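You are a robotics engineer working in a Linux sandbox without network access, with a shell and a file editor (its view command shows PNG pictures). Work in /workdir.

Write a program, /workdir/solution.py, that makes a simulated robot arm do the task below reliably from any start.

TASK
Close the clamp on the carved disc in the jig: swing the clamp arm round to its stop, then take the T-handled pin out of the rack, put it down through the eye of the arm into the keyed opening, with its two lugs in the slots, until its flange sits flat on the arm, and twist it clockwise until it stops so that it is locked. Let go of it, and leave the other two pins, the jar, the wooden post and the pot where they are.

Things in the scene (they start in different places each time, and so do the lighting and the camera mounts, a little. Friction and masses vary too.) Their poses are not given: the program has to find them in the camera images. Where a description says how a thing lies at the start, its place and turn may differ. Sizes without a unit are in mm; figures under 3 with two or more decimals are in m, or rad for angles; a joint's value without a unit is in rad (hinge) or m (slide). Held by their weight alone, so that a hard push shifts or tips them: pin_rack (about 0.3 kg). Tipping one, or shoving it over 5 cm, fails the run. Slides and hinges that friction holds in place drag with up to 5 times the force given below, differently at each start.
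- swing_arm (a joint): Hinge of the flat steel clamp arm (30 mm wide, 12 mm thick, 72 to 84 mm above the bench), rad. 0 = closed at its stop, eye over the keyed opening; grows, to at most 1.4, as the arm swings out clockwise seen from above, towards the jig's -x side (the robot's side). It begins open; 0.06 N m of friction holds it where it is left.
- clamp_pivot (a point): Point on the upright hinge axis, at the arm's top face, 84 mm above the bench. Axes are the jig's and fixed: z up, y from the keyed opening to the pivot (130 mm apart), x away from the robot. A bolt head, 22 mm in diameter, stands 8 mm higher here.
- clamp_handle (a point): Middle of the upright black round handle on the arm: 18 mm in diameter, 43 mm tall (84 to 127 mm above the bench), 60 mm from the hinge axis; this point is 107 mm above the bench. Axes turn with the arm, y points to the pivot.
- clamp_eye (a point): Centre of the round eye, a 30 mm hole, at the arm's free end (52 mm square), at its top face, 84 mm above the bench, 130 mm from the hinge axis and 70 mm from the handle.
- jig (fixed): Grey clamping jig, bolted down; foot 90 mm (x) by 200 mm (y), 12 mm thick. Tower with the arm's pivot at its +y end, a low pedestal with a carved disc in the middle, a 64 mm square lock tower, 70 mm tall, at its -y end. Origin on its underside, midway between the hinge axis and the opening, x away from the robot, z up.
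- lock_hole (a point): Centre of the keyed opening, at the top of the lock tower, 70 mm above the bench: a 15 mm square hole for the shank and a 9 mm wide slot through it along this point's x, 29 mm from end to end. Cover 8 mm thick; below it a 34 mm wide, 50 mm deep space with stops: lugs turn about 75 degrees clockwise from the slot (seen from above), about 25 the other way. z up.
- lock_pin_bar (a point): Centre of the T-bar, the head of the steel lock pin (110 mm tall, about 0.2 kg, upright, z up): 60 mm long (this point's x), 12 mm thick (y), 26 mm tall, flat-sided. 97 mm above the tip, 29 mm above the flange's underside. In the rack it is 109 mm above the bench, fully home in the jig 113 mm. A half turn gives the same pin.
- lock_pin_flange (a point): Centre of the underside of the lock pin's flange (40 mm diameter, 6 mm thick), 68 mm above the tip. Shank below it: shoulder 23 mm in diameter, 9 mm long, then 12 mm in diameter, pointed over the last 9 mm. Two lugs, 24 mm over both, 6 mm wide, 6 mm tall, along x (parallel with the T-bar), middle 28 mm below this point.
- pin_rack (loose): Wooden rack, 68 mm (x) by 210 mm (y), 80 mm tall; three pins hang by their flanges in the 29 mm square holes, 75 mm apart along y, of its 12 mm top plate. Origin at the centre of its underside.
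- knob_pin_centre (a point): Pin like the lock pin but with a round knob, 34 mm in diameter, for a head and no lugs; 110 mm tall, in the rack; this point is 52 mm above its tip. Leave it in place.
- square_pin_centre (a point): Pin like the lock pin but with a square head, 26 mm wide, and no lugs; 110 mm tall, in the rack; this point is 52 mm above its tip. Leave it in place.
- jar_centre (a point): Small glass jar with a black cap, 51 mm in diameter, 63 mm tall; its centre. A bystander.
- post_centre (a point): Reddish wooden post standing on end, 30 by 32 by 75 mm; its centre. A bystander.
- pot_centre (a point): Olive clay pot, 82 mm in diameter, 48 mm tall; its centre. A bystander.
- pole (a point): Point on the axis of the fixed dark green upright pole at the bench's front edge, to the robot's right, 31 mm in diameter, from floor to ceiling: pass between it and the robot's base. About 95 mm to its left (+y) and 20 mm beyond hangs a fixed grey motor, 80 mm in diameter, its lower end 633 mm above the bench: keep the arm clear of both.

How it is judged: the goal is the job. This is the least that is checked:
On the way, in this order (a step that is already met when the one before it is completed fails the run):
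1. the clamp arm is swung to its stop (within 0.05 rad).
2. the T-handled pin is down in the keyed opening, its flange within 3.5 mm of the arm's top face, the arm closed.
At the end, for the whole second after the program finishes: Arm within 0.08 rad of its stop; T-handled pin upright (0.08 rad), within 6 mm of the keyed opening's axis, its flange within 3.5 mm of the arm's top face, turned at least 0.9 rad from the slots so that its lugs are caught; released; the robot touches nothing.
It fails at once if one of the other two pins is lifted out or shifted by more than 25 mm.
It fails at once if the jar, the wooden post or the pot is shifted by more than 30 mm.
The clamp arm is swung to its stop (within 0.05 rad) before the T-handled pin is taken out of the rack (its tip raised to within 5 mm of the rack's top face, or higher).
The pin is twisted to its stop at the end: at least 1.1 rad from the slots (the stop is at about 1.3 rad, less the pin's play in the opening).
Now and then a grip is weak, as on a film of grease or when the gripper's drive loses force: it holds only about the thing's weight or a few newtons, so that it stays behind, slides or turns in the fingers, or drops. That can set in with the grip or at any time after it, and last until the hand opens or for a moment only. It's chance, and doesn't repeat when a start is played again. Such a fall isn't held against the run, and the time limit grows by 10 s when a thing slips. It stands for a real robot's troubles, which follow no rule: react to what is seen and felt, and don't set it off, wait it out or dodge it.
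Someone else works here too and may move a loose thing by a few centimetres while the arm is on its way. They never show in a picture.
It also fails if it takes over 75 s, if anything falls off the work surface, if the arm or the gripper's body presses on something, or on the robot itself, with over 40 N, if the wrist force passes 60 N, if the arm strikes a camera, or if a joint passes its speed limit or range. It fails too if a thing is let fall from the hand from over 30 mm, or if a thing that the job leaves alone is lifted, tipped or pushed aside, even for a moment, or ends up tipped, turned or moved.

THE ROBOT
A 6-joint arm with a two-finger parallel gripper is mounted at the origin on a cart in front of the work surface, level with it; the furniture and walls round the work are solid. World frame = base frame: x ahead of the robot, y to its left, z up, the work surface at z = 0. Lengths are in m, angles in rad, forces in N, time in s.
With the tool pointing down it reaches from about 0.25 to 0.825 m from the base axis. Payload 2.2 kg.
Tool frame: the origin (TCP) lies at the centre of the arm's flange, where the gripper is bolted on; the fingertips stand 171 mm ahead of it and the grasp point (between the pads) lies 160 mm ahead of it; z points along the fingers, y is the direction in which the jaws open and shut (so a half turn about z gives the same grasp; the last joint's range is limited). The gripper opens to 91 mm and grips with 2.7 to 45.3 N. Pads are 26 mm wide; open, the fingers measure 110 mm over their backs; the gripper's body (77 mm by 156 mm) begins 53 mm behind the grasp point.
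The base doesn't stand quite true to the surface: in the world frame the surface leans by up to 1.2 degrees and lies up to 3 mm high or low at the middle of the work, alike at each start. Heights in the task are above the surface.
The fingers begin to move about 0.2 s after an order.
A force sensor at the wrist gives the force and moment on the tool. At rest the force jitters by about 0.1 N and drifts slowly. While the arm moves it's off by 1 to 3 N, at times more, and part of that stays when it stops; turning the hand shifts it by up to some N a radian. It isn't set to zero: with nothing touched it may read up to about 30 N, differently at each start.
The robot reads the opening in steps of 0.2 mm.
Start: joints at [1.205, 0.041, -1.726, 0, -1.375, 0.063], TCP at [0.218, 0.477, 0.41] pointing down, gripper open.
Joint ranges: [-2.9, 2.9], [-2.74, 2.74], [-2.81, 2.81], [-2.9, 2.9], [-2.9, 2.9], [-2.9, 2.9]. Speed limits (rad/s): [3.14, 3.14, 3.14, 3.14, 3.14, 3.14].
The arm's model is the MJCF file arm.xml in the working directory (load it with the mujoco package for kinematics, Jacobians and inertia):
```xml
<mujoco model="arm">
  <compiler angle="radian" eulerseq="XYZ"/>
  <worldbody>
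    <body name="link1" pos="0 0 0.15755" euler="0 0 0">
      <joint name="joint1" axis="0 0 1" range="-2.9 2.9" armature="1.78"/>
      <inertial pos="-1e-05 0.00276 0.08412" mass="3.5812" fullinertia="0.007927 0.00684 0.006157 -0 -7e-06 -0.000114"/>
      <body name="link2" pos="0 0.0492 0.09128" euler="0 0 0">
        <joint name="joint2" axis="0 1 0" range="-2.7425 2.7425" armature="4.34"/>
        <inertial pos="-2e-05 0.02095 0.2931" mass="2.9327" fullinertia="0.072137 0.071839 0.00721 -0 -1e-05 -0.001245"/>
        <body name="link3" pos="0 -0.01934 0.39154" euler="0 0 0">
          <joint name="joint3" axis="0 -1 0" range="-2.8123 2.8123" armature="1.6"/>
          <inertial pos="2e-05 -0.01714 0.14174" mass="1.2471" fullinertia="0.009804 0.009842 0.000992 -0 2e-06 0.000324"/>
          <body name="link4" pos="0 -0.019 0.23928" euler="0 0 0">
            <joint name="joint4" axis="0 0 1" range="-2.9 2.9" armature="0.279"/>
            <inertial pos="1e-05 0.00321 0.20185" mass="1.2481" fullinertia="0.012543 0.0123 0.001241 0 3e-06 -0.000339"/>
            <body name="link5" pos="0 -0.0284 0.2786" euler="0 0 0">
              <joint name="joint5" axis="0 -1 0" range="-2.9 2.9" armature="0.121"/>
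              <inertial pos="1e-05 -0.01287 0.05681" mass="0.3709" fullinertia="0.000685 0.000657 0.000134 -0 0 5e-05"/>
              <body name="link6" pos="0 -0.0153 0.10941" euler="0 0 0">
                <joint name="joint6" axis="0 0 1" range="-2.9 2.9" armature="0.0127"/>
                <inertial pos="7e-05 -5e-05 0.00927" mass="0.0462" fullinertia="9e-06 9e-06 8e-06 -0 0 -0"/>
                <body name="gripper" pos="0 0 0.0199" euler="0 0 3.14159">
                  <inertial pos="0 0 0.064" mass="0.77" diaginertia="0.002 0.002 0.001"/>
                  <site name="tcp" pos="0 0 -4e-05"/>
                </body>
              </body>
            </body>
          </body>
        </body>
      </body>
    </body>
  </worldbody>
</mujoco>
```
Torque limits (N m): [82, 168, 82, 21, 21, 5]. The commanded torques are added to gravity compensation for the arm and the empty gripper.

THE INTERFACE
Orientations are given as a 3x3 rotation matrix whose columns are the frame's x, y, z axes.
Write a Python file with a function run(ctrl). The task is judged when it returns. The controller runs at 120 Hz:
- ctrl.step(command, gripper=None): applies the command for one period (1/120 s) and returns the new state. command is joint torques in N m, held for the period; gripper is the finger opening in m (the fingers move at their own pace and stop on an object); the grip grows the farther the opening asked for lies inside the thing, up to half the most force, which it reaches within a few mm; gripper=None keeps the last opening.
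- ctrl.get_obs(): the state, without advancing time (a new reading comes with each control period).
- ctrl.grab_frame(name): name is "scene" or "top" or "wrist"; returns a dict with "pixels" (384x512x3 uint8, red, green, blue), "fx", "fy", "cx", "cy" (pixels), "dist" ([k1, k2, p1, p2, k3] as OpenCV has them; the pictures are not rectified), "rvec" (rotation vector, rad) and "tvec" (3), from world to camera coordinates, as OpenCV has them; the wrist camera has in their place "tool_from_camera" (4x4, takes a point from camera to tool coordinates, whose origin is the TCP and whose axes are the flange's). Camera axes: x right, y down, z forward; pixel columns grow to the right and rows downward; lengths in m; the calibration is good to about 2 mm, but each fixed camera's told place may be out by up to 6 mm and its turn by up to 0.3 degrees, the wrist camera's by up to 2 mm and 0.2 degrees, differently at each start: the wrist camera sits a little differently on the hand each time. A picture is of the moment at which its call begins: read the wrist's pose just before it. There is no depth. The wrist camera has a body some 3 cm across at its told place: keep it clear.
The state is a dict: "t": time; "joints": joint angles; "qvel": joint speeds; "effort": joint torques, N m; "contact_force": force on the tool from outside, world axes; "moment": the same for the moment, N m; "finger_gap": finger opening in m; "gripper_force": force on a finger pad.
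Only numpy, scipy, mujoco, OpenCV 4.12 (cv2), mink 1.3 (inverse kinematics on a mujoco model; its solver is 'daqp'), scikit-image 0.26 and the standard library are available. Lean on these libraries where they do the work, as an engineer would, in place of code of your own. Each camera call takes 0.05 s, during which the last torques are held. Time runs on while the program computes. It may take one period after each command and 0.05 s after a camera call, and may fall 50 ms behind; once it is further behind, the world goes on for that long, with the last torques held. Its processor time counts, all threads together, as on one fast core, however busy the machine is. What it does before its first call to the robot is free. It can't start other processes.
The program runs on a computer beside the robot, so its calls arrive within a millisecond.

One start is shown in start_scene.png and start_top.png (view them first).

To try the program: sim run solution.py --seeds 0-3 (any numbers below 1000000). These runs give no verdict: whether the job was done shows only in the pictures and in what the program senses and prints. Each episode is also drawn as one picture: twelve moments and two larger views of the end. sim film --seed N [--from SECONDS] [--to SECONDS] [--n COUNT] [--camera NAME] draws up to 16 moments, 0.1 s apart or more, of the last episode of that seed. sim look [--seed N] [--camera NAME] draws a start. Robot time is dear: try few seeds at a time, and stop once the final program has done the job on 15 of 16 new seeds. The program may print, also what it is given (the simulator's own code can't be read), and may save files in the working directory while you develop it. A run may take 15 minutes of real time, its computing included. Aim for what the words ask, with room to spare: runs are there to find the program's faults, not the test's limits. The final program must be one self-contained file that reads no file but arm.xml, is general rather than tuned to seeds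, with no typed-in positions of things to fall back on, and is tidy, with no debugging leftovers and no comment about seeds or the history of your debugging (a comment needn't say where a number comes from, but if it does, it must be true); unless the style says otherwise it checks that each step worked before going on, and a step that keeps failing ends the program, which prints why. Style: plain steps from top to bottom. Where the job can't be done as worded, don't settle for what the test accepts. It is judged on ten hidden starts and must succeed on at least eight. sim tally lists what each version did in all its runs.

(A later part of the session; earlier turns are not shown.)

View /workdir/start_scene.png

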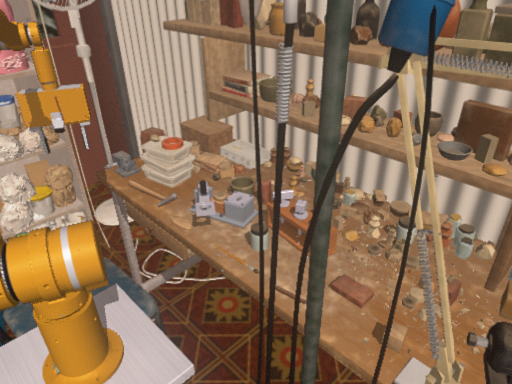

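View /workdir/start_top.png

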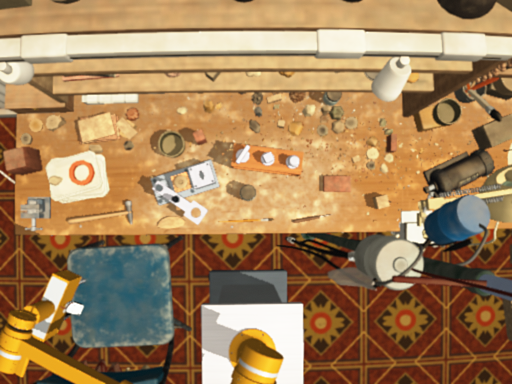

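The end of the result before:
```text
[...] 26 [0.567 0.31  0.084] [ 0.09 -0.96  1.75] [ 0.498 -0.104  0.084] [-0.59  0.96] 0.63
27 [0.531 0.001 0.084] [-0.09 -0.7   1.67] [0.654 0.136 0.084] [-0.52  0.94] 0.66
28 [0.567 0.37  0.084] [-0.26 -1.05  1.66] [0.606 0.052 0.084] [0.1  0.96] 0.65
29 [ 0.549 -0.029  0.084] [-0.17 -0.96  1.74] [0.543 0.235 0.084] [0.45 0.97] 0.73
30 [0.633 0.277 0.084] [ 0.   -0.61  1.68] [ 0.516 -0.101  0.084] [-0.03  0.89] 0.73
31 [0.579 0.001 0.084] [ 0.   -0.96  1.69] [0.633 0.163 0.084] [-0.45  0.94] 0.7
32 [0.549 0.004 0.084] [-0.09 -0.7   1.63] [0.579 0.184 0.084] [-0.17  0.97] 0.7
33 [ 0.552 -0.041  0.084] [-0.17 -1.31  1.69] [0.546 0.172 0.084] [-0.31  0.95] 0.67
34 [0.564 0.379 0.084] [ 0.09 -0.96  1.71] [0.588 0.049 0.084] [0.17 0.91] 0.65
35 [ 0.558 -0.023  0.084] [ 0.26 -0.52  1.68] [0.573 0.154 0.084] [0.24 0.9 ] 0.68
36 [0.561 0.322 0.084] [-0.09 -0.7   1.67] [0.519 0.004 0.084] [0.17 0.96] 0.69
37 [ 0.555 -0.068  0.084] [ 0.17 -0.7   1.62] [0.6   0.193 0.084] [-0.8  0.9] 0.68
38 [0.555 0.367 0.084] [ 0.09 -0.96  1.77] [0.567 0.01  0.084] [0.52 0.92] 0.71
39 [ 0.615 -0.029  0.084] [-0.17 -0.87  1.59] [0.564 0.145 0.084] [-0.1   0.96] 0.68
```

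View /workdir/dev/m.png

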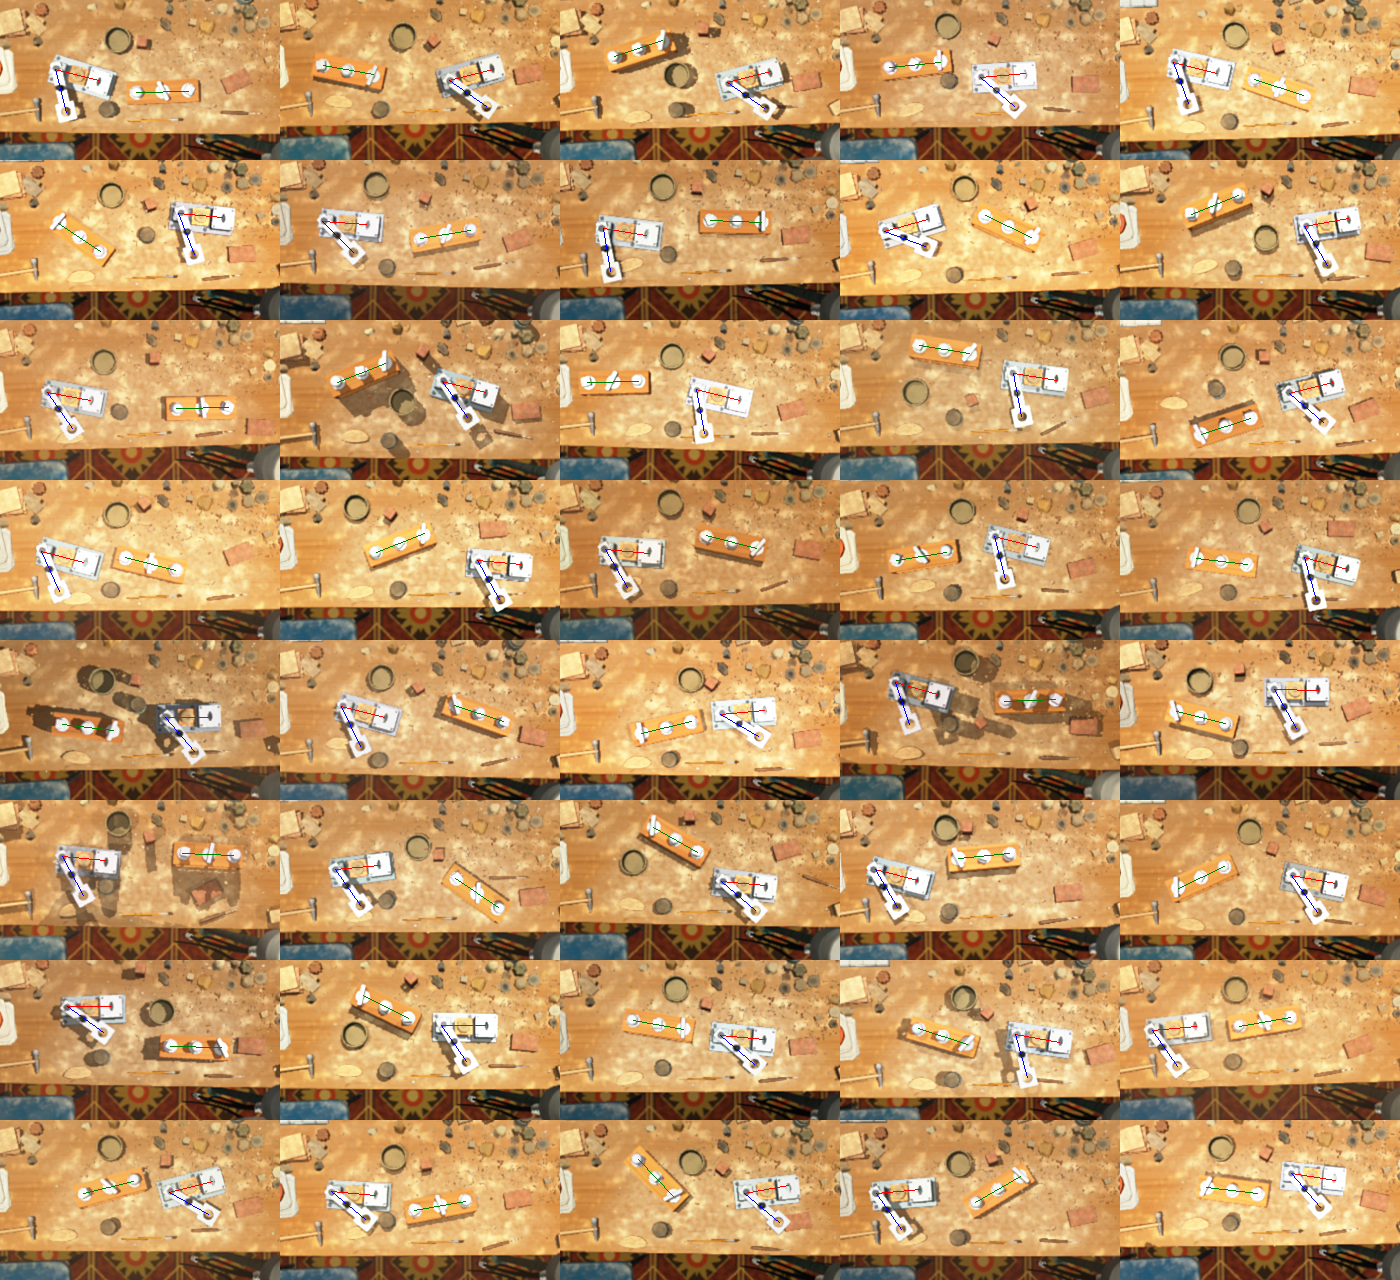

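```bash
cd /workdir; cat > dev/robot.py <<'E'
LOG=[]
def smooth(u):
    u = min(max(u, 0.0), 1.0)
    return u ** 3 * (10 - 15 * u + 6 * u * u)

class Robot:
    def __init__(self, ctrl):
        self.ctrl = ctrl
        self.model = mujoco.MjModel.from_xml_path("arm.xml")
        self.data = mujoco.MjData(self.model)
        self.ik = mink.Configuration(self.model)
        self.task = mink.FrameTask("tcp", "site", 1.0, 1.0)
        self.read(ctrl.get_obs())
        self.ik.update(self.obs["joints"])
        self.goal_p, self.goal_R = self.p.copy(), self.R.copy()
        self.speed = np.zeros(6); self.integral = np.zeros(6); self.opening=0.091
    def read(self, obs):
        self.obs = obs
        self.data.qpos[:] = obs["joints"]; self.data.qvel[:] = obs["qvel"]
        self.model.opt.gravity[:] = 0
        mujoco.mj_forward(self.model, self.data)
        self.R = self.data.site_xmat[0].reshape(3, 3).copy()
        self.tcp = self.data.site_xpos[0].copy()
        self.p = self.tcp + 0.16 * self.R[:, 2]
    def step(self, p, R):
        self.goal_p, self.goal_R = p, R
        q0 = self.ik.q
        self.task.set_target(mink.SE3.from_rotation_and_translation(mink.SO3.from_matrix(R), p - 0.16 * R[:, 2]))
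        v = mink.solve_ik(self.ik, [self.task], DT, "daqp", damping=1e-8)
        self.ik.integrate_inplace(v, DT)
        acc = (v - self.speed) / DT; vm=(v+self.speed)/2; self.speed = v
        M = np.zeros((6, 6)); 
        for i in range(6): mujoco.mj_mulM(self.model, self.data, M[i], np.eye(6)[i])
        e = q0 - self.obs["joints"]; w = 35
        self.integral += M @ e * w * w * 6 * DT
        tau = M @ (acc + w * w * e + 1.5 * w * (vm - self.obs["qvel"])) + self.data.qfrc_bias + self.integral
        o=self.obs
        LOG.append(np.r_[o['t'],q0,o['joints'],vm,o['qvel'],tau,tau-M@acc-self.data.qfrc_bias,p,self.p,o['contact_force'],o['moment'],o['finger_gap'],o['gripper_force']])
        self.read(self.ctrl.step(tau, self.opening))
    def move(self, p, R, speed=0.35):
        p0, R0 = self.goal_p, self.goal_R
        r = Rotation.from_matrix(R @ R0.T).as_rotvec()
        T = 0.35 + max(np.linalg.norm(p - p0) / speed, np.linalg.norm(r) / 1.3)
        n = int(T / DT)
        for k in range(1, n + 1):
            s = smooth(k / n)
            self.step(p0 + s * (p - p0), Rotation.from_rotvec(s * r).as_matrix() @ R0)
    def wait(self, T):
        for _ in range(int(T / DT)): self.step(self.goal_p, self.goal_R)
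E
cat > dev/p1_tail.py <<'E'
import pickle
def run(ctrl):
    rb=Robot(ctrl); top=ctrl.grab_frame('top'); j,r=coarse(View(top)); print(j,r); V=[]
    rb.read(ctrl.get_obs())
    def look():
        rb.wait(.25); rb.read(ctrl.get_obs()); tool=(rb.tcp,rb.R); V.append((ctrl.grab_frame('wrist'),tool)); rb.read(ctrl.get_obs())
    c=j[0]+rot_z((j[1]+j[2])/2)@[0,-.085,0]; c[2]=.18
    rb.move(c+[0,0,.05],down(1.2))
    for y in (1.4,.2,-1.0):
        rb.move(c-rot_z(y)@[.025,0,0],down(y)); look()
    c=r[0].copy(); c[2]=.19
    rb.move(c-rot_z(r[1])@[.035,0,0],down(r[1])); look()
    c[2]=.16
    rb.move(c,down(r[1])); look()
    rb.opening=.012; rb.wait(1.5); look()
    pickle.dump((top,j,r,V,np.array(LOG)),open('dev/d_%d.pkl'%(top['fx']*100),'wb')); print(top['fx'])
E
cat dev/base.py dev/robot.py dev/p1_tail.py > dev/probe1.py; sim run dev/probe1.py --seeds 3
```

```text
seed 3: ran (11.73 s, 0.37 s of it while the program computed)
  peaks (forces smoothed over 0.04 s; joint_speed as a share of its limit): {'wrist_N': 1.24, 'joint_speed': 0.6}
  printed:
    (array([0.528, 0.043, 0.084]), np.float64(0.0), np.float64(-0.7853981633974483), np.float32(1.578552)) (array([0.564, 0.241, 0.084]), np.float64(0.10471975511965978), np.float32(0.93221104))
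    468.9862227560884
seed 3 drawn, picture: /workdir/pics/film_2_3.png
1 run
```

```bash
cd /workdir; mv dev/d_46898.pkl dev/d3.pkl; python -c "import matplotlib" ; cat > dev/t2.py <<'E'
import pickle,cv2,numpy as np,sys
np.set_printoptions(precision=2,suppress=True,linewidth=200)
top,j,r,V,L=pickle.load(open(sys.argv[1],'rb'))
ims=[cv2.resize(f['pixels'][...,::-1],None,fx=1.75,fy=1.75,interpolation=cv2.INTER_CUBIC) for f,_ in V]
cv2.imwrite('dev/m.png',np.vstack([np.hstack(ims[i:i+2]) for i in (0,2,4)]))
print(V[0][0]['tool_from_camera'])
for l in L[::15]: print('%.2f'%l[0],(l[1:7]-l[7:13])*1e3,l[13:19],l[31:37],(l[37:40]-l[40:43])*1e3,l[43:46],l[49]*1e3)
E
python dev/t2.py dev/d3.pkl
```

View /workdir/dev/m.png

```text
[[-0.   -0.95 -0.31  0.08]
 [ 1.   -0.   -0.   -0.01]
 [ 0.   -0.31  0.95  0.02]
 [ 0.    0.    0.    1.  ]]
0.42 [ 0.04  0.03 -0.02 -0.01  0.09  0.06] [-0. -0. -0. -0.  0. -0.] [-0.2  -0.53  0.33 -0.05  0.01  0.  ] [-0.01  0.02 -0.03] [2.62 0.06 0.15] 91.364
0.54 [-1.   -1.17 -1.89  0.02  0.15 -2.04] [-0.04 -0.04 -0.05 -0.    0.   -0.05] [ -3.91 -10.6   -8.54  -0.12  -0.19  -0.07] [ 0.35 -1.1  -0.36] [2.43 0.8  0.49] 91.364
0.67 [ -0.62  -0.75  -1.5   -0.06   1.04 -14.21] [-0.15 -0.15 -0.16 -0.    0.01 -0.16] [-3.31 -9.05 -7.26 -0.13  0.13 -0.41] [ 0.62 -1.19 -0.4 ] [2.52 1.05 0.19] 91.182
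0.79 [ -0.31  -0.44  -0.72  -0.1    2.62 -10.1 ] [-0.31 -0.29 -0.3  -0.    0.01 -0.33] [ -4.44 -10.73  -7.76  -0.2    0.71  -0.4 ] [ 1.17 -1.14 -0.19] [ 1.68  0.99 -1.2 ] 91.0
0.92 [-0.25 -0.34 -0.53 -0.23  3.99 -5.23] [-0.51 -0.41 -0.41 -0.    0.01 -0.54] [ -5.6  -12.06  -8.12  -0.33   1.36  -0.45] [ 1.81 -1.5  -0.18] [ 2.    1.82 -0.57] 91.0
1.04 [-0.33 -0.18 -0.41 -0.28  3.92 -4.01] [-0.73 -0.47 -0.46 -0.   -0.01 -0.77] [ -5.6  -12.07  -8.93  -0.44   1.78  -0.5 ] [ 2.31 -2.24 -0.22] [ 2.04  1.73 -1.56] 91.0
1.17 [-0.26 -0.02 -0.11 -0.4   0.45 -3.84] [-0.97 -0.44 -0.42 -0.   -0.02 -1.02] [ -5.97 -11.91  -8.48  -0.58   1.35  -0.55] [ 2.15 -3.58 -0.16] [ 2.76  1.44 -0.22] 91.0
1.29 [-0.24  0.17  0.18 -0.54 -1.94 -3.71] [-1.18 -0.31 -0.29 -0.   -0.01 -1.23] [ -6.71 -11.11  -7.75  -0.82   0.88  -0.6 ] [ 1.95 -4.39 -0.1 ] [ 2.55  0.09 -0.1 ] 91.0
1.42 [-0.18  0.31  0.37 -0.54 -1.61 -2.89] [-1.29 -0.09 -0.11 -0.    0.02 -1.34] [-7.17 -8.57 -7.38 -0.97  0.91 -0.63] [ 2.05 -4.36 -0.07] [ 3.83 -0.34  0.52] 91.0
1.54 [ 0.05  2.6   3.01 -0.52  1.21 -1.15] [-1.26  0.15  0.09  0.    0.06 -1.31] [-6.79 11.95  9.32 -1.17  1.56 -0.62] [ 3.51 -3.27  0.32] [ 2.35 -3.11 -1.43] 91.0
1.67 [ 0.09  1.59  3.35 -0.45 -0.34  0.86] [-1.1   0.32  0.24  0.    0.08 -1.15] [-6.88  9.99  8.01 -1.3   1.49 -0.58] [ 3.1  -3.19  0.91] [ 1.88 -0.16  0.78] 91.0
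1.79 [ 0.18  0.77  1.25 -0.28 -0.25  2.72] [-0.87  0.4   0.32  0.    0.07 -0.91] [-6.03 12.67  7.58 -1.34  1.47 -0.52] [ 2.03 -2.85  0.19] [ 3.86 -1.71  0.7 ] 91.0
1.92 [ 0.18  0.33  0.57 -0.27 -0.08  3.66] [-0.62  0.37  0.32  0.    0.05 -0.65] [-5.68 11.21  7.75 -1.42  1.48 -0.47] [ 1.44 -2.22  0.07] [ 3.56 -1.52 -1.5 ] 91.0
2.04 [ 0.3   0.06  0.03 -0.19 -0.21  3.94] [-0.39  0.27  0.24  0.    0.03 -0.41] [-4.66 11.11  7.42 -1.42  1.44 -0.41] [ 0.77 -1.4  -0.06] [ 1.58 -0.95  0.57] 91.0
2.17 [ 0.33 -0.1  -0.11 -0.08 -0.08  3.62] [-0.2   0.15  0.14  0.    0.01 -0.21] [-3.89 10.77  6.89 -1.38  1.43 -0.36] [ 0.36 -0.64 -0.03] [ 2.38 -0.29  0.06] 91.0
2.29 [ 0.18 -0.16 -0.16 -0.17  0.04  3.13] [-0.06  0.05  0.04  0.    0.   -0.06] [-3.85  8.48  7.25 -1.43  1.46 -0.33] [ 0.08 -0.19 -0.  ] [ 3.01 -0.38  0.04] 91.0
2.42 [ 0.27 -0.11 -0.17 -0.1   0.18  2.25] [-0.  0.  0.  0.  0. -0.] [-2.94  7.86  6.78 -1.41  1.5  -0.31] [-0.    0.11 -0.02] [ 2.58 -0.19  0.04] 91.0
2.54 [ 0.07 -0.37 -4.18 -0.15  1.64 -2.19] [-0.09  0.05 -0.14 -0.    0.18 -0.46] [-3.79  8.63 -9.91 -1.35  1.54 -0.42] [-1.31 -0.39 -2.72] [ 2.4  -0.01  2.04] 91.0
2.67 [-0.06 -0.22 -2.27 -0.15  1.68 -6.39] [-0.18  0.12 -0.25 -0.    0.37 -0.92] [-4.11  9.38 -7.36 -1.43  1.75 -0.53] [-0.62 -0.81 -2.55] [ 3.67  0.95 -2.22] 91.0
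2.79 [-0.04 -0.   -0.81 -0.12  0.62 -1.96] [-0.12  0.09 -0.15  0.    0.24 -0.6 ] [-3.74  9.56 -7.74 -1.47  1.65 -0.46] [-0.27 -0.52 -1.35] [ 2.52 -0.89 -0.51] 91.0
2.92 [ 0.    0.06 -0.14 -0.14 -0.69  5.52] [-0.    0.   -0.    0.    0.01 -0.02] [-3.76  8.83 -6.97 -1.47  1.43 -0.32] [-0.27 -0.03 -0.11] [ 2.33  0.11 -0.49] 91.0
3.04 [-0.   -0.02  0.02 -0.1  -0.86  6.09] [-0.  0.  0. -0.  0. -0.] [-3.68  9.77 -6.87 -1.46  1.32 -0.25] [-0.24 -0.02  0.03] [ 2.37  0.01 -0.12] 91.0
3.17 [ 0.04  0.02  0.07 -0.11 -0.82  6.06] [ 0.  0. -0.  0.  0.  0.] [-3.46  8.81 -6.51 -1.49  1.25 -0.18] [-0.2   0.    0.03] [ 2.44  0.14 -0.02] 91.0
3.34 [ 0.26 -0.37 -0.22 -0.13 -0.85 12.83] [ 0.01 -0.01 -0.01  0.    0.    0.18] [-1.66  2.84 -7.82 -1.48  1.1   0.16] [-0.33  0.13  0.08] [ 2.36 -0.01 -0.15] 91.0
3.47 [ 1.7  -1.98 -0.25 -0.09 -0.81 25.41] [ 0.02 -0.03 -0.03  0.    0.    0.66] [  4.13 -10.44  -6.36  -1.34   0.94   0.51] [-0.2   0.91  0.86] [ 2.18 -0.14 -0.23] 91.0
3.59 [ 0.84 -0.82 -0.15 -0.19 -0.8  15.25] [ 0.04 -0.06 -0.06  0.    0.    1.21] [ 3.57 -7.85 -6.72 -1.47  0.89  0.61] [-0.36  0.54  0.33] [2.35 0.44 0.5 ] 91.0
3.72 [ 0.31 -0.36 -0.13 -0.12 -0.74  9.81] [ 0.05 -0.08 -0.08  0.   -0.    1.63] [ 3.16 -8.68 -7.48 -1.47  0.72  0.7 ] [-0.46  0.35  0.12] [ 3.48 -0.61  0.45] 91.0
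3.84 [ 0.08 -0.13  0.01 -0.14 -0.81  6.04] [ 0.06 -0.08 -0.08  0.   -0.    1.83] [ 3.23 -8.68 -7.27 -1.51  0.61  0.74] [-0.46  0.25  0.07] [ 3.42 -0.8   0.  ] 91.0
3.97 [ 0.03 -0.06 -0.07 -0.16 -1.03  2.08] [ 0.06 -0.08 -0.08 -0.   -0.    1.74] [ 3.59 -9.62 -7.09 -1.55  0.42  0.72] [-0.56  0.21  0.  ] [ 3.22 -1.41  1.05] 91.0
4.09 [ 0.05  0.05 -0.01  0.53 -1.19 -2.17] [ 0.05 -0.06 -0.06 -0.   -0.    1.4 ] [ 3.54 -8.55 -7.1  -1.26  0.27  0.64] [-0.54  0.36 -0.05] [ 3.35 -1.17  0.52] 91.0
4.22 [ 0.03  0.05  0.06  0.43 -1.43 -5.78] [ 0.03 -0.04 -0.04 -0.   -0.    0.89] [ 3.15 -8.61 -6.72 -1.12 -0.01  0.51] [-0.51  0.25 -0.01] [ 4.71 -1.5   0.09] 91.0
4.34 [-0.09 -0.    0.09  0.43 -1.52 -7.78] [ 0.01 -0.02 -0.02 -0.   -0.    0.35] [ 3.73 -8.79 -7.25 -1.07 -0.18  0.39] [-0.45  0.13  0.03] [ 3.1  -2.26 -0.44] 91.0
4.47 [-0.04  0.13  0.04  0.47 -1.56 -7.18] [ 0.   -0.   -0.   -0.   -0.    0.02] [ 3.41 -8.29 -6.84 -0.91 -0.41  0.31] [-0.45  0.12 -0.06] [ 3.3  -1.58  0.21] 91.0
4.59 [-0.04  0.08  0.11  0.45 -1.59 -7.02] [ 0. -0. -0.  0. -0.  0.] [ 3.32 -7.6  -6.6  -0.7  -0.63  0.21] [-0.42  0.11 -0.  ] [ 3.22 -1.75  0.24] 91.0
4.72 [ 0.03  0.07  0.13  0.48 -1.57 -6.96] [ 0.  0.  0.  0. -0. -0.] [ 3.79 -7.61 -6.28 -0.57 -0.82  0.13] [-0.4   0.15  0.01] [ 3.05 -1.65  0.11] 91.0
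4.89 [ 0.1   0.15  0.19  0.47 -1.59 -2.7 ] [0.01 0.   0.   0.   0.   0.13] [ 3.36 -6.41 -6.1  -0.46 -1.07  0.22] [-0.37  0.21  0.  ] [ 3.24 -1.73  0.04] 91.0
5.02 [ 0.04  1.01  0.9   0.51 -1.5  11.27] [0.03 0.01 0.01 0.   0.   0.6 ] [ 3.59  3.41 -2.92 -0.35 -1.11  0.47] [-0.05  0.27 -0.06] [ 3.73 -1.75 -0.4 ] 91.0
5.14 [ 0.06  1.65  2.9   0.48 -1.52 10.2 ] [0.05 0.02 0.02 0.   0.   1.15] [ 3.7   9.35  7.13 -0.21 -1.05  0.59] [0.86 0.36 0.62] [ 3.45 -1.92  0.4 ] 91.0
5.27 [ 0.01  0.71  2.05  0.46 -1.37  8.7 ] [0.07 0.03 0.03 0.   0.   1.61] [ 3.6   8.3   6.19 -0.11 -1.25  0.7 ] [0.61 0.41 0.65] [ 4.15 -2.91 -0.71] 91.0
5.39 [ 0.03  0.27  0.79  0.48 -1.26  6.21] [0.08 0.04 0.03 0.   0.   1.84] [ 3.74  7.63  6.68 -0.01 -1.37  0.75] [0.11 0.46 0.24] [ 3.06 -2.27  0.58] 91.0
5.52 [ 0.    0.13  0.33  0.51 -1.08  2.51] [ 0.08  0.04  0.03 -0.    0.    1.79] [ 3.8   8.51  7.23  0.18 -1.53  0.73] [-0.04  0.44  0.08] [ 2.22 -2.81 -0.44] 91.0
5.64 [ 0.01  0.02  0.15  0.52 -1.03 -1.69] [ 0.06  0.03  0.03 -0.    0.    1.48] [ 3.69  8.39  7.01  0.29 -1.66  0.65] [-0.13  0.39  0.04] [ 2.42 -3.4   0.5 ] 91.0
5.77 [-0.11  0.04  0.04  0.48 -0.96 -5.41] [ 0.04  0.02  0.02 -0.    0.    0.97] [ 3.3   9.34  7.27  0.44 -1.76  0.54] [-0.21  0.23 -0.02] [ 2.06 -3.13  0.49] 91.0
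5.89 [-0.1  -0.02 -0.06  0.5   0.89 -7.76] [ 0.02  0.01  0.01 -0.    0.    0.42] [ 3.31  8.28  6.62  0.6  -1.43  0.41] [ 0.25  0.17 -0.04] [ 1.55 -2.54  0.06] 91.0
6.02 [ 0.03  0.01 -0.02  0.55  0.87 -7.55] [ 0.    0.    0.   -0.    0.    0.04] [ 3.33  7.83  6.52  0.7  -1.33  0.32] [ 0.23  0.18 -0.04] [ 1.84 -3.11 -0.22] 91.0
6.14 [ 0.01  0.01 -0.01  0.45  0.96 -7.02] [-0. -0. -0.  0.  0. -0.] [ 3.7   8.27  6.96  0.77 -1.16  0.23] [ 0.26  0.14 -0.03] [ 1.96 -3.08 -0.09] 91.0
6.27 [-0.01  0.05  0.01  0.55  0.99 -7.09] [ 0. -0. -0. -0. -0.  0.] [ 3.42  9.77  6.25  1.05 -1.02  0.14] [ 0.27  0.15 -0.05] [ 1.9  -2.94 -0.03] 91.0
6.44 [-0.01 -0.1   0.22  0.53  0.91 -8.37] [ 0.05  0.01  0.01 -0.   -0.   -0.05] [ 3.57  9.24  7.5   1.12 -0.88 -0.01] [0.4  0.36 0.14] [ 1.83 -3.5  -0.38] 91.0
6.57 [  0.1   -0.    -0.1    0.51   0.27 -22.5 ] [ 0.25  0.05  0.06 -0.   -0.01 -0.29] [ 4.58  9.96  6.08  1.26 -0.99 -0.43] [ 0.21  1.25 -0.03] [ 1.77 -3.52  0.27] 91.0
6.69 [  0.1    0.09   0.13   0.51  -1.54 -14.07] [ 0.5   0.13  0.15 -0.   -0.02 -0.59] [ 4.73  9.38  7.08  1.44 -1.48 -0.47] [-0.02  2.25  0.08] [ 2.3  -1.96 -0.64] 91.0
6.82 [ 0.26  0.25  0.23  0.55 -1.46 -7.37] [ 0.67  0.25  0.29 -0.   -0.03 -0.87] [ 5.15 10.62  8.55  1.59 -1.43 -0.52] [0.16 3.16 0.08] [ 2.39 -3.95 -0.17] 91.0
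6.94 [ 0.07  0.18  0.28 -0.4  -0.51 -4.42] [ 0.7   0.37  0.42 -0.   -0.05 -1.03] [ 4.82 10.61  8.8   1.18 -1.45 -0.56] [0.6  3.22 0.19] [ 3.   -1.69 -0.32] 91.0
7.07 [ 0.07  0.13  0.24 -0.39 -0.25 -2.05] [ 0.61  0.42  0.48  0.   -0.07 -1.02] [ 5.04 11.4   8.77  1.2  -1.5  -0.56] [0.63 3.04 0.19] [ 3.89 -2.77  0.79] 91.0
7.19 [-0.09  0.07  0.1  -0.43 -0.17  0.81] [ 0.44  0.36  0.43  0.   -0.07 -0.83] [ 4.6  11.06  8.63  0.99 -1.53 -0.51] [0.5  2.21 0.12] [ 3.11 -2.18 -0.43] 91.0
7.32 [-0.1  -0.09 -0.13 -0.43  0.01  3.48] [ 0.24  0.22  0.27  0.   -0.05 -0.49] [ 3.86  9.89  7.91  0.83 -1.51 -0.43] [0.28 1.17 0.06] [ 2.83 -1.48  0.24] 91.0
7.44 [-0.21 -0.32 -0.33 -0.4   0.28  5.04] [ 0.07  0.07  0.08  0.   -0.02 -0.15] [ 3.44  7.21  7.28  0.73 -1.44 -0.34] [0.14 0.16 0.05] [ 3.26 -1.2  -0.02] 91.0
7.57 [-0.14 -0.23 -0.33 -0.37  0.31  4.64] [ 0. -0. -0.  0. -0.  0.] [ 3.41  8.65  6.67  0.59 -1.45 -0.29] [ 0.05 -0.18 -0.01] [ 3.11 -1.88 -0.4 ] 91.0
7.69 [-0.15 -0.22 -0.39 -0.35  0.33  4.6 ] [ 0. -0. -0.  0. -0.  0.] [ 3.08  7.27  6.23  0.52 -1.41 -0.23] [ 0.03 -0.19 -0.05] [ 3.15 -1.93 -0.21] 91.0
7.87 [-0.15 -0.22 -0.33 -0.4   0.27  4.64] [-0.  0.  0. -0.  0. -0.] [ 2.07  6.37  5.85  0.36 -1.38 -0.17] [ 0.05 -0.2  -0.03] [ 3.3  -1.98 -0.04] 91.0
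7.99 [-1.76  0.26  0.26 -0.42  6.19  1.59] [-0.06  0.27  0.16 -0.    0.11 -0.06] [-4.51 11.42  7.68 -0.03  0.93 -0.22] [ 2.93 -0.09 -0.68] [ 1.75 -1.66  0.89] 91.0
8.12 [-0.66  0.27  0.13 -0.37  9.27 -7.11] [-0.08  0.41  0.26 -0.    0.15 -0.08] [-3.67 11.35  7.65 -0.06  1.61 -0.37] [ 3.76  0.89 -1.06] [ 3.66 -2.48  0.77] 91.0
8.24 [-0.27  0.   -0.02 -0.36  3.08 -2.74] [-0.03  0.16  0.11 -0.    0.05 -0.03] [-3.08 10.72  7.24 -0.09  1.49 -0.33] [ 1.32  0.2  -0.35] [ 3.56 -1.46 -0.67] 91.0
8.37 [-0.09 -0.21 -0.25 -0.32  0.83 -0.13] [ 0.  0.  0.  0. -0. -0.] [-3.62  8.53  6.3  -0.26  1.39 -0.32] [ 0.19 -0.06  0.02] [ 3.17 -2.04  0.25] 91.0
8.49 [ 0.01 -0.32 -0.21 -0.38  0.23  0.08] [ 0.  0.  0.  0. -0. -0.] [-3.61  6.26  6.51 -0.35  1.42 -0.32] [ 0.05 -0.08  0.11] [ 3.13 -1.87 -0.14] 91.0
8.67 [ 0.04 -0.26 -0.2  -0.36  0.24  0.13] [ 0.  0.  0.  0. -0. -0.] [-3.32  5.65  6.7  -0.43  1.51 -0.32] [ 0.04 -0.06  0.08] [ 3.12 -1.84  0.11] 91.0
8.79 [-0.   -0.26 -0.17 -0.36  0.25  0.07] [ 0.  0.  0.  0. -0. -0.] [-4.02  4.6   5.96 -0.57  1.47 -0.32] [ 0.07 -0.08  0.09] [ 3.21 -1.71  0.02] 91.0
8.92 [ 0.   -0.24 -0.26 -0.38  0.21  0.03] [ 0.  0.  0.  0. -0. -0.] [-2.89  3.17  5.7  -0.64  1.52 -0.31] [ 0.01 -0.11  0.03] [ 3.09 -1.78 -0.03] 85.72200000000001
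9.04 [-0.02 -0.26 -0.18 -0.36  0.24  0.09] [ 0.  0.  0.  0. -0. -0.] [-3.68  1.98  5.48 -0.7   1.55 -0.31] [ 0.06 -0.09  0.09] [ 3.07 -1.75  0.06] 72.618
9.17 [ 0.03 -0.23 -0.2  -0.37  0.21  0.06] [ 0.  0.  0.  0. -0. -0.] [-3.18  0.81  5.32 -0.86  1.59 -0.31] [ 0.03 -0.08  0.06] [ 3.14 -1.76 -0.03] 58.786
9.29 [ 0.03 -0.2  -0.22 -0.35  0.25  0.08] [ 0.  0.  0.  0. -0. -0.] [-3.4  -0.99  4.95 -0.97  1.6  -0.31] [ 0.03 -0.07  0.03] [ 3.08 -1.81 -0.  ] 44.954
9.42 [ 0.04 -0.32 -0.22 -0.4   0.24  0.1 ] [ 0.  0.  0.  0. -0. -0.] [-2.79 -1.51  4.47 -1.06  1.65 -0.31] [ 0.04 -0.08  0.1 ] [ 3.04 -1.78 -0.02] 31.122
9.54 [ 0.05 -0.29 -0.23 -0.38  0.3   0.15] [ 0.  0.  0.  0. -0. -0.] [-2.61 -3.49  4.16 -1.19  1.68 -0.31] [ 0.04 -0.06  0.08] [ 3.05 -1.78 -0.15] 17.29
9.67 [ 0.02 -0.3  -0.18 -0.34  0.32  0.07] [ 0.  0.  0.  0. -0. -0.] [-2.76 -4.64  3.75 -1.26  1.66 -0.31] [ 0.07 -0.05  0.11] [ 3.13 -1.78  0.05] 12.376
9.79 [ 0.02 -0.29 -0.24 -0.36  0.26  0.09] [ 0.  0.  0.  0. -0. -0.] [-3.28 -4.88  3.59 -1.45  1.71 -0.31] [ 0.04 -0.08  0.08] [ 3.12 -1.75  0.02] 12.012
9.92 [ 0.05 -0.25 -0.23 -0.36  0.24  0.1 ] [ 0.  0.  0.  0. -0. -0.] [-2.38 -7.13  3.27 -1.42  1.73 -0.3 ] [ 0.02 -0.06  0.06] [ 3.12 -1.8   0.02] 12.012
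10.04 [ 0.03 -0.3  -0.3  -0.35  0.22  0.09] [ 0.  0.  0.  0. -0. -0.] [-2.68 -8.27  2.98 -1.6   1.77 -0.3 ] [-0.   -0.09  0.05] [ 3.11 -1.76 -0.02] 12.012
10.17 [-0.04 -0.27 -0.18  0.39  0.27  0.11] [ 0.  0.  0.  0. -0. -0.] [-2.53 -9.3   2.6  -1.21  1.75 -0.3 ] [-0.02  0.08  0.06] [ 3.25 -1.79  0.01] 12.012
10.29 [ 0.03  0.03 -0.23  0.42 -0.91  0.12] [ 0.  0.  0.  0. -0. -0.] [-2.65 -7.05  1.5  -1.08  1.37 -0.3 ] [-0.4  -0.05 -0.15] [ 3.35 -2.1   0.48] 12.012
Traceback (most recent call last):
  File "<string>", line 1, in <module>
    import matplotlib
ModuleNotFoundError: No module named 'matplotlib'
```

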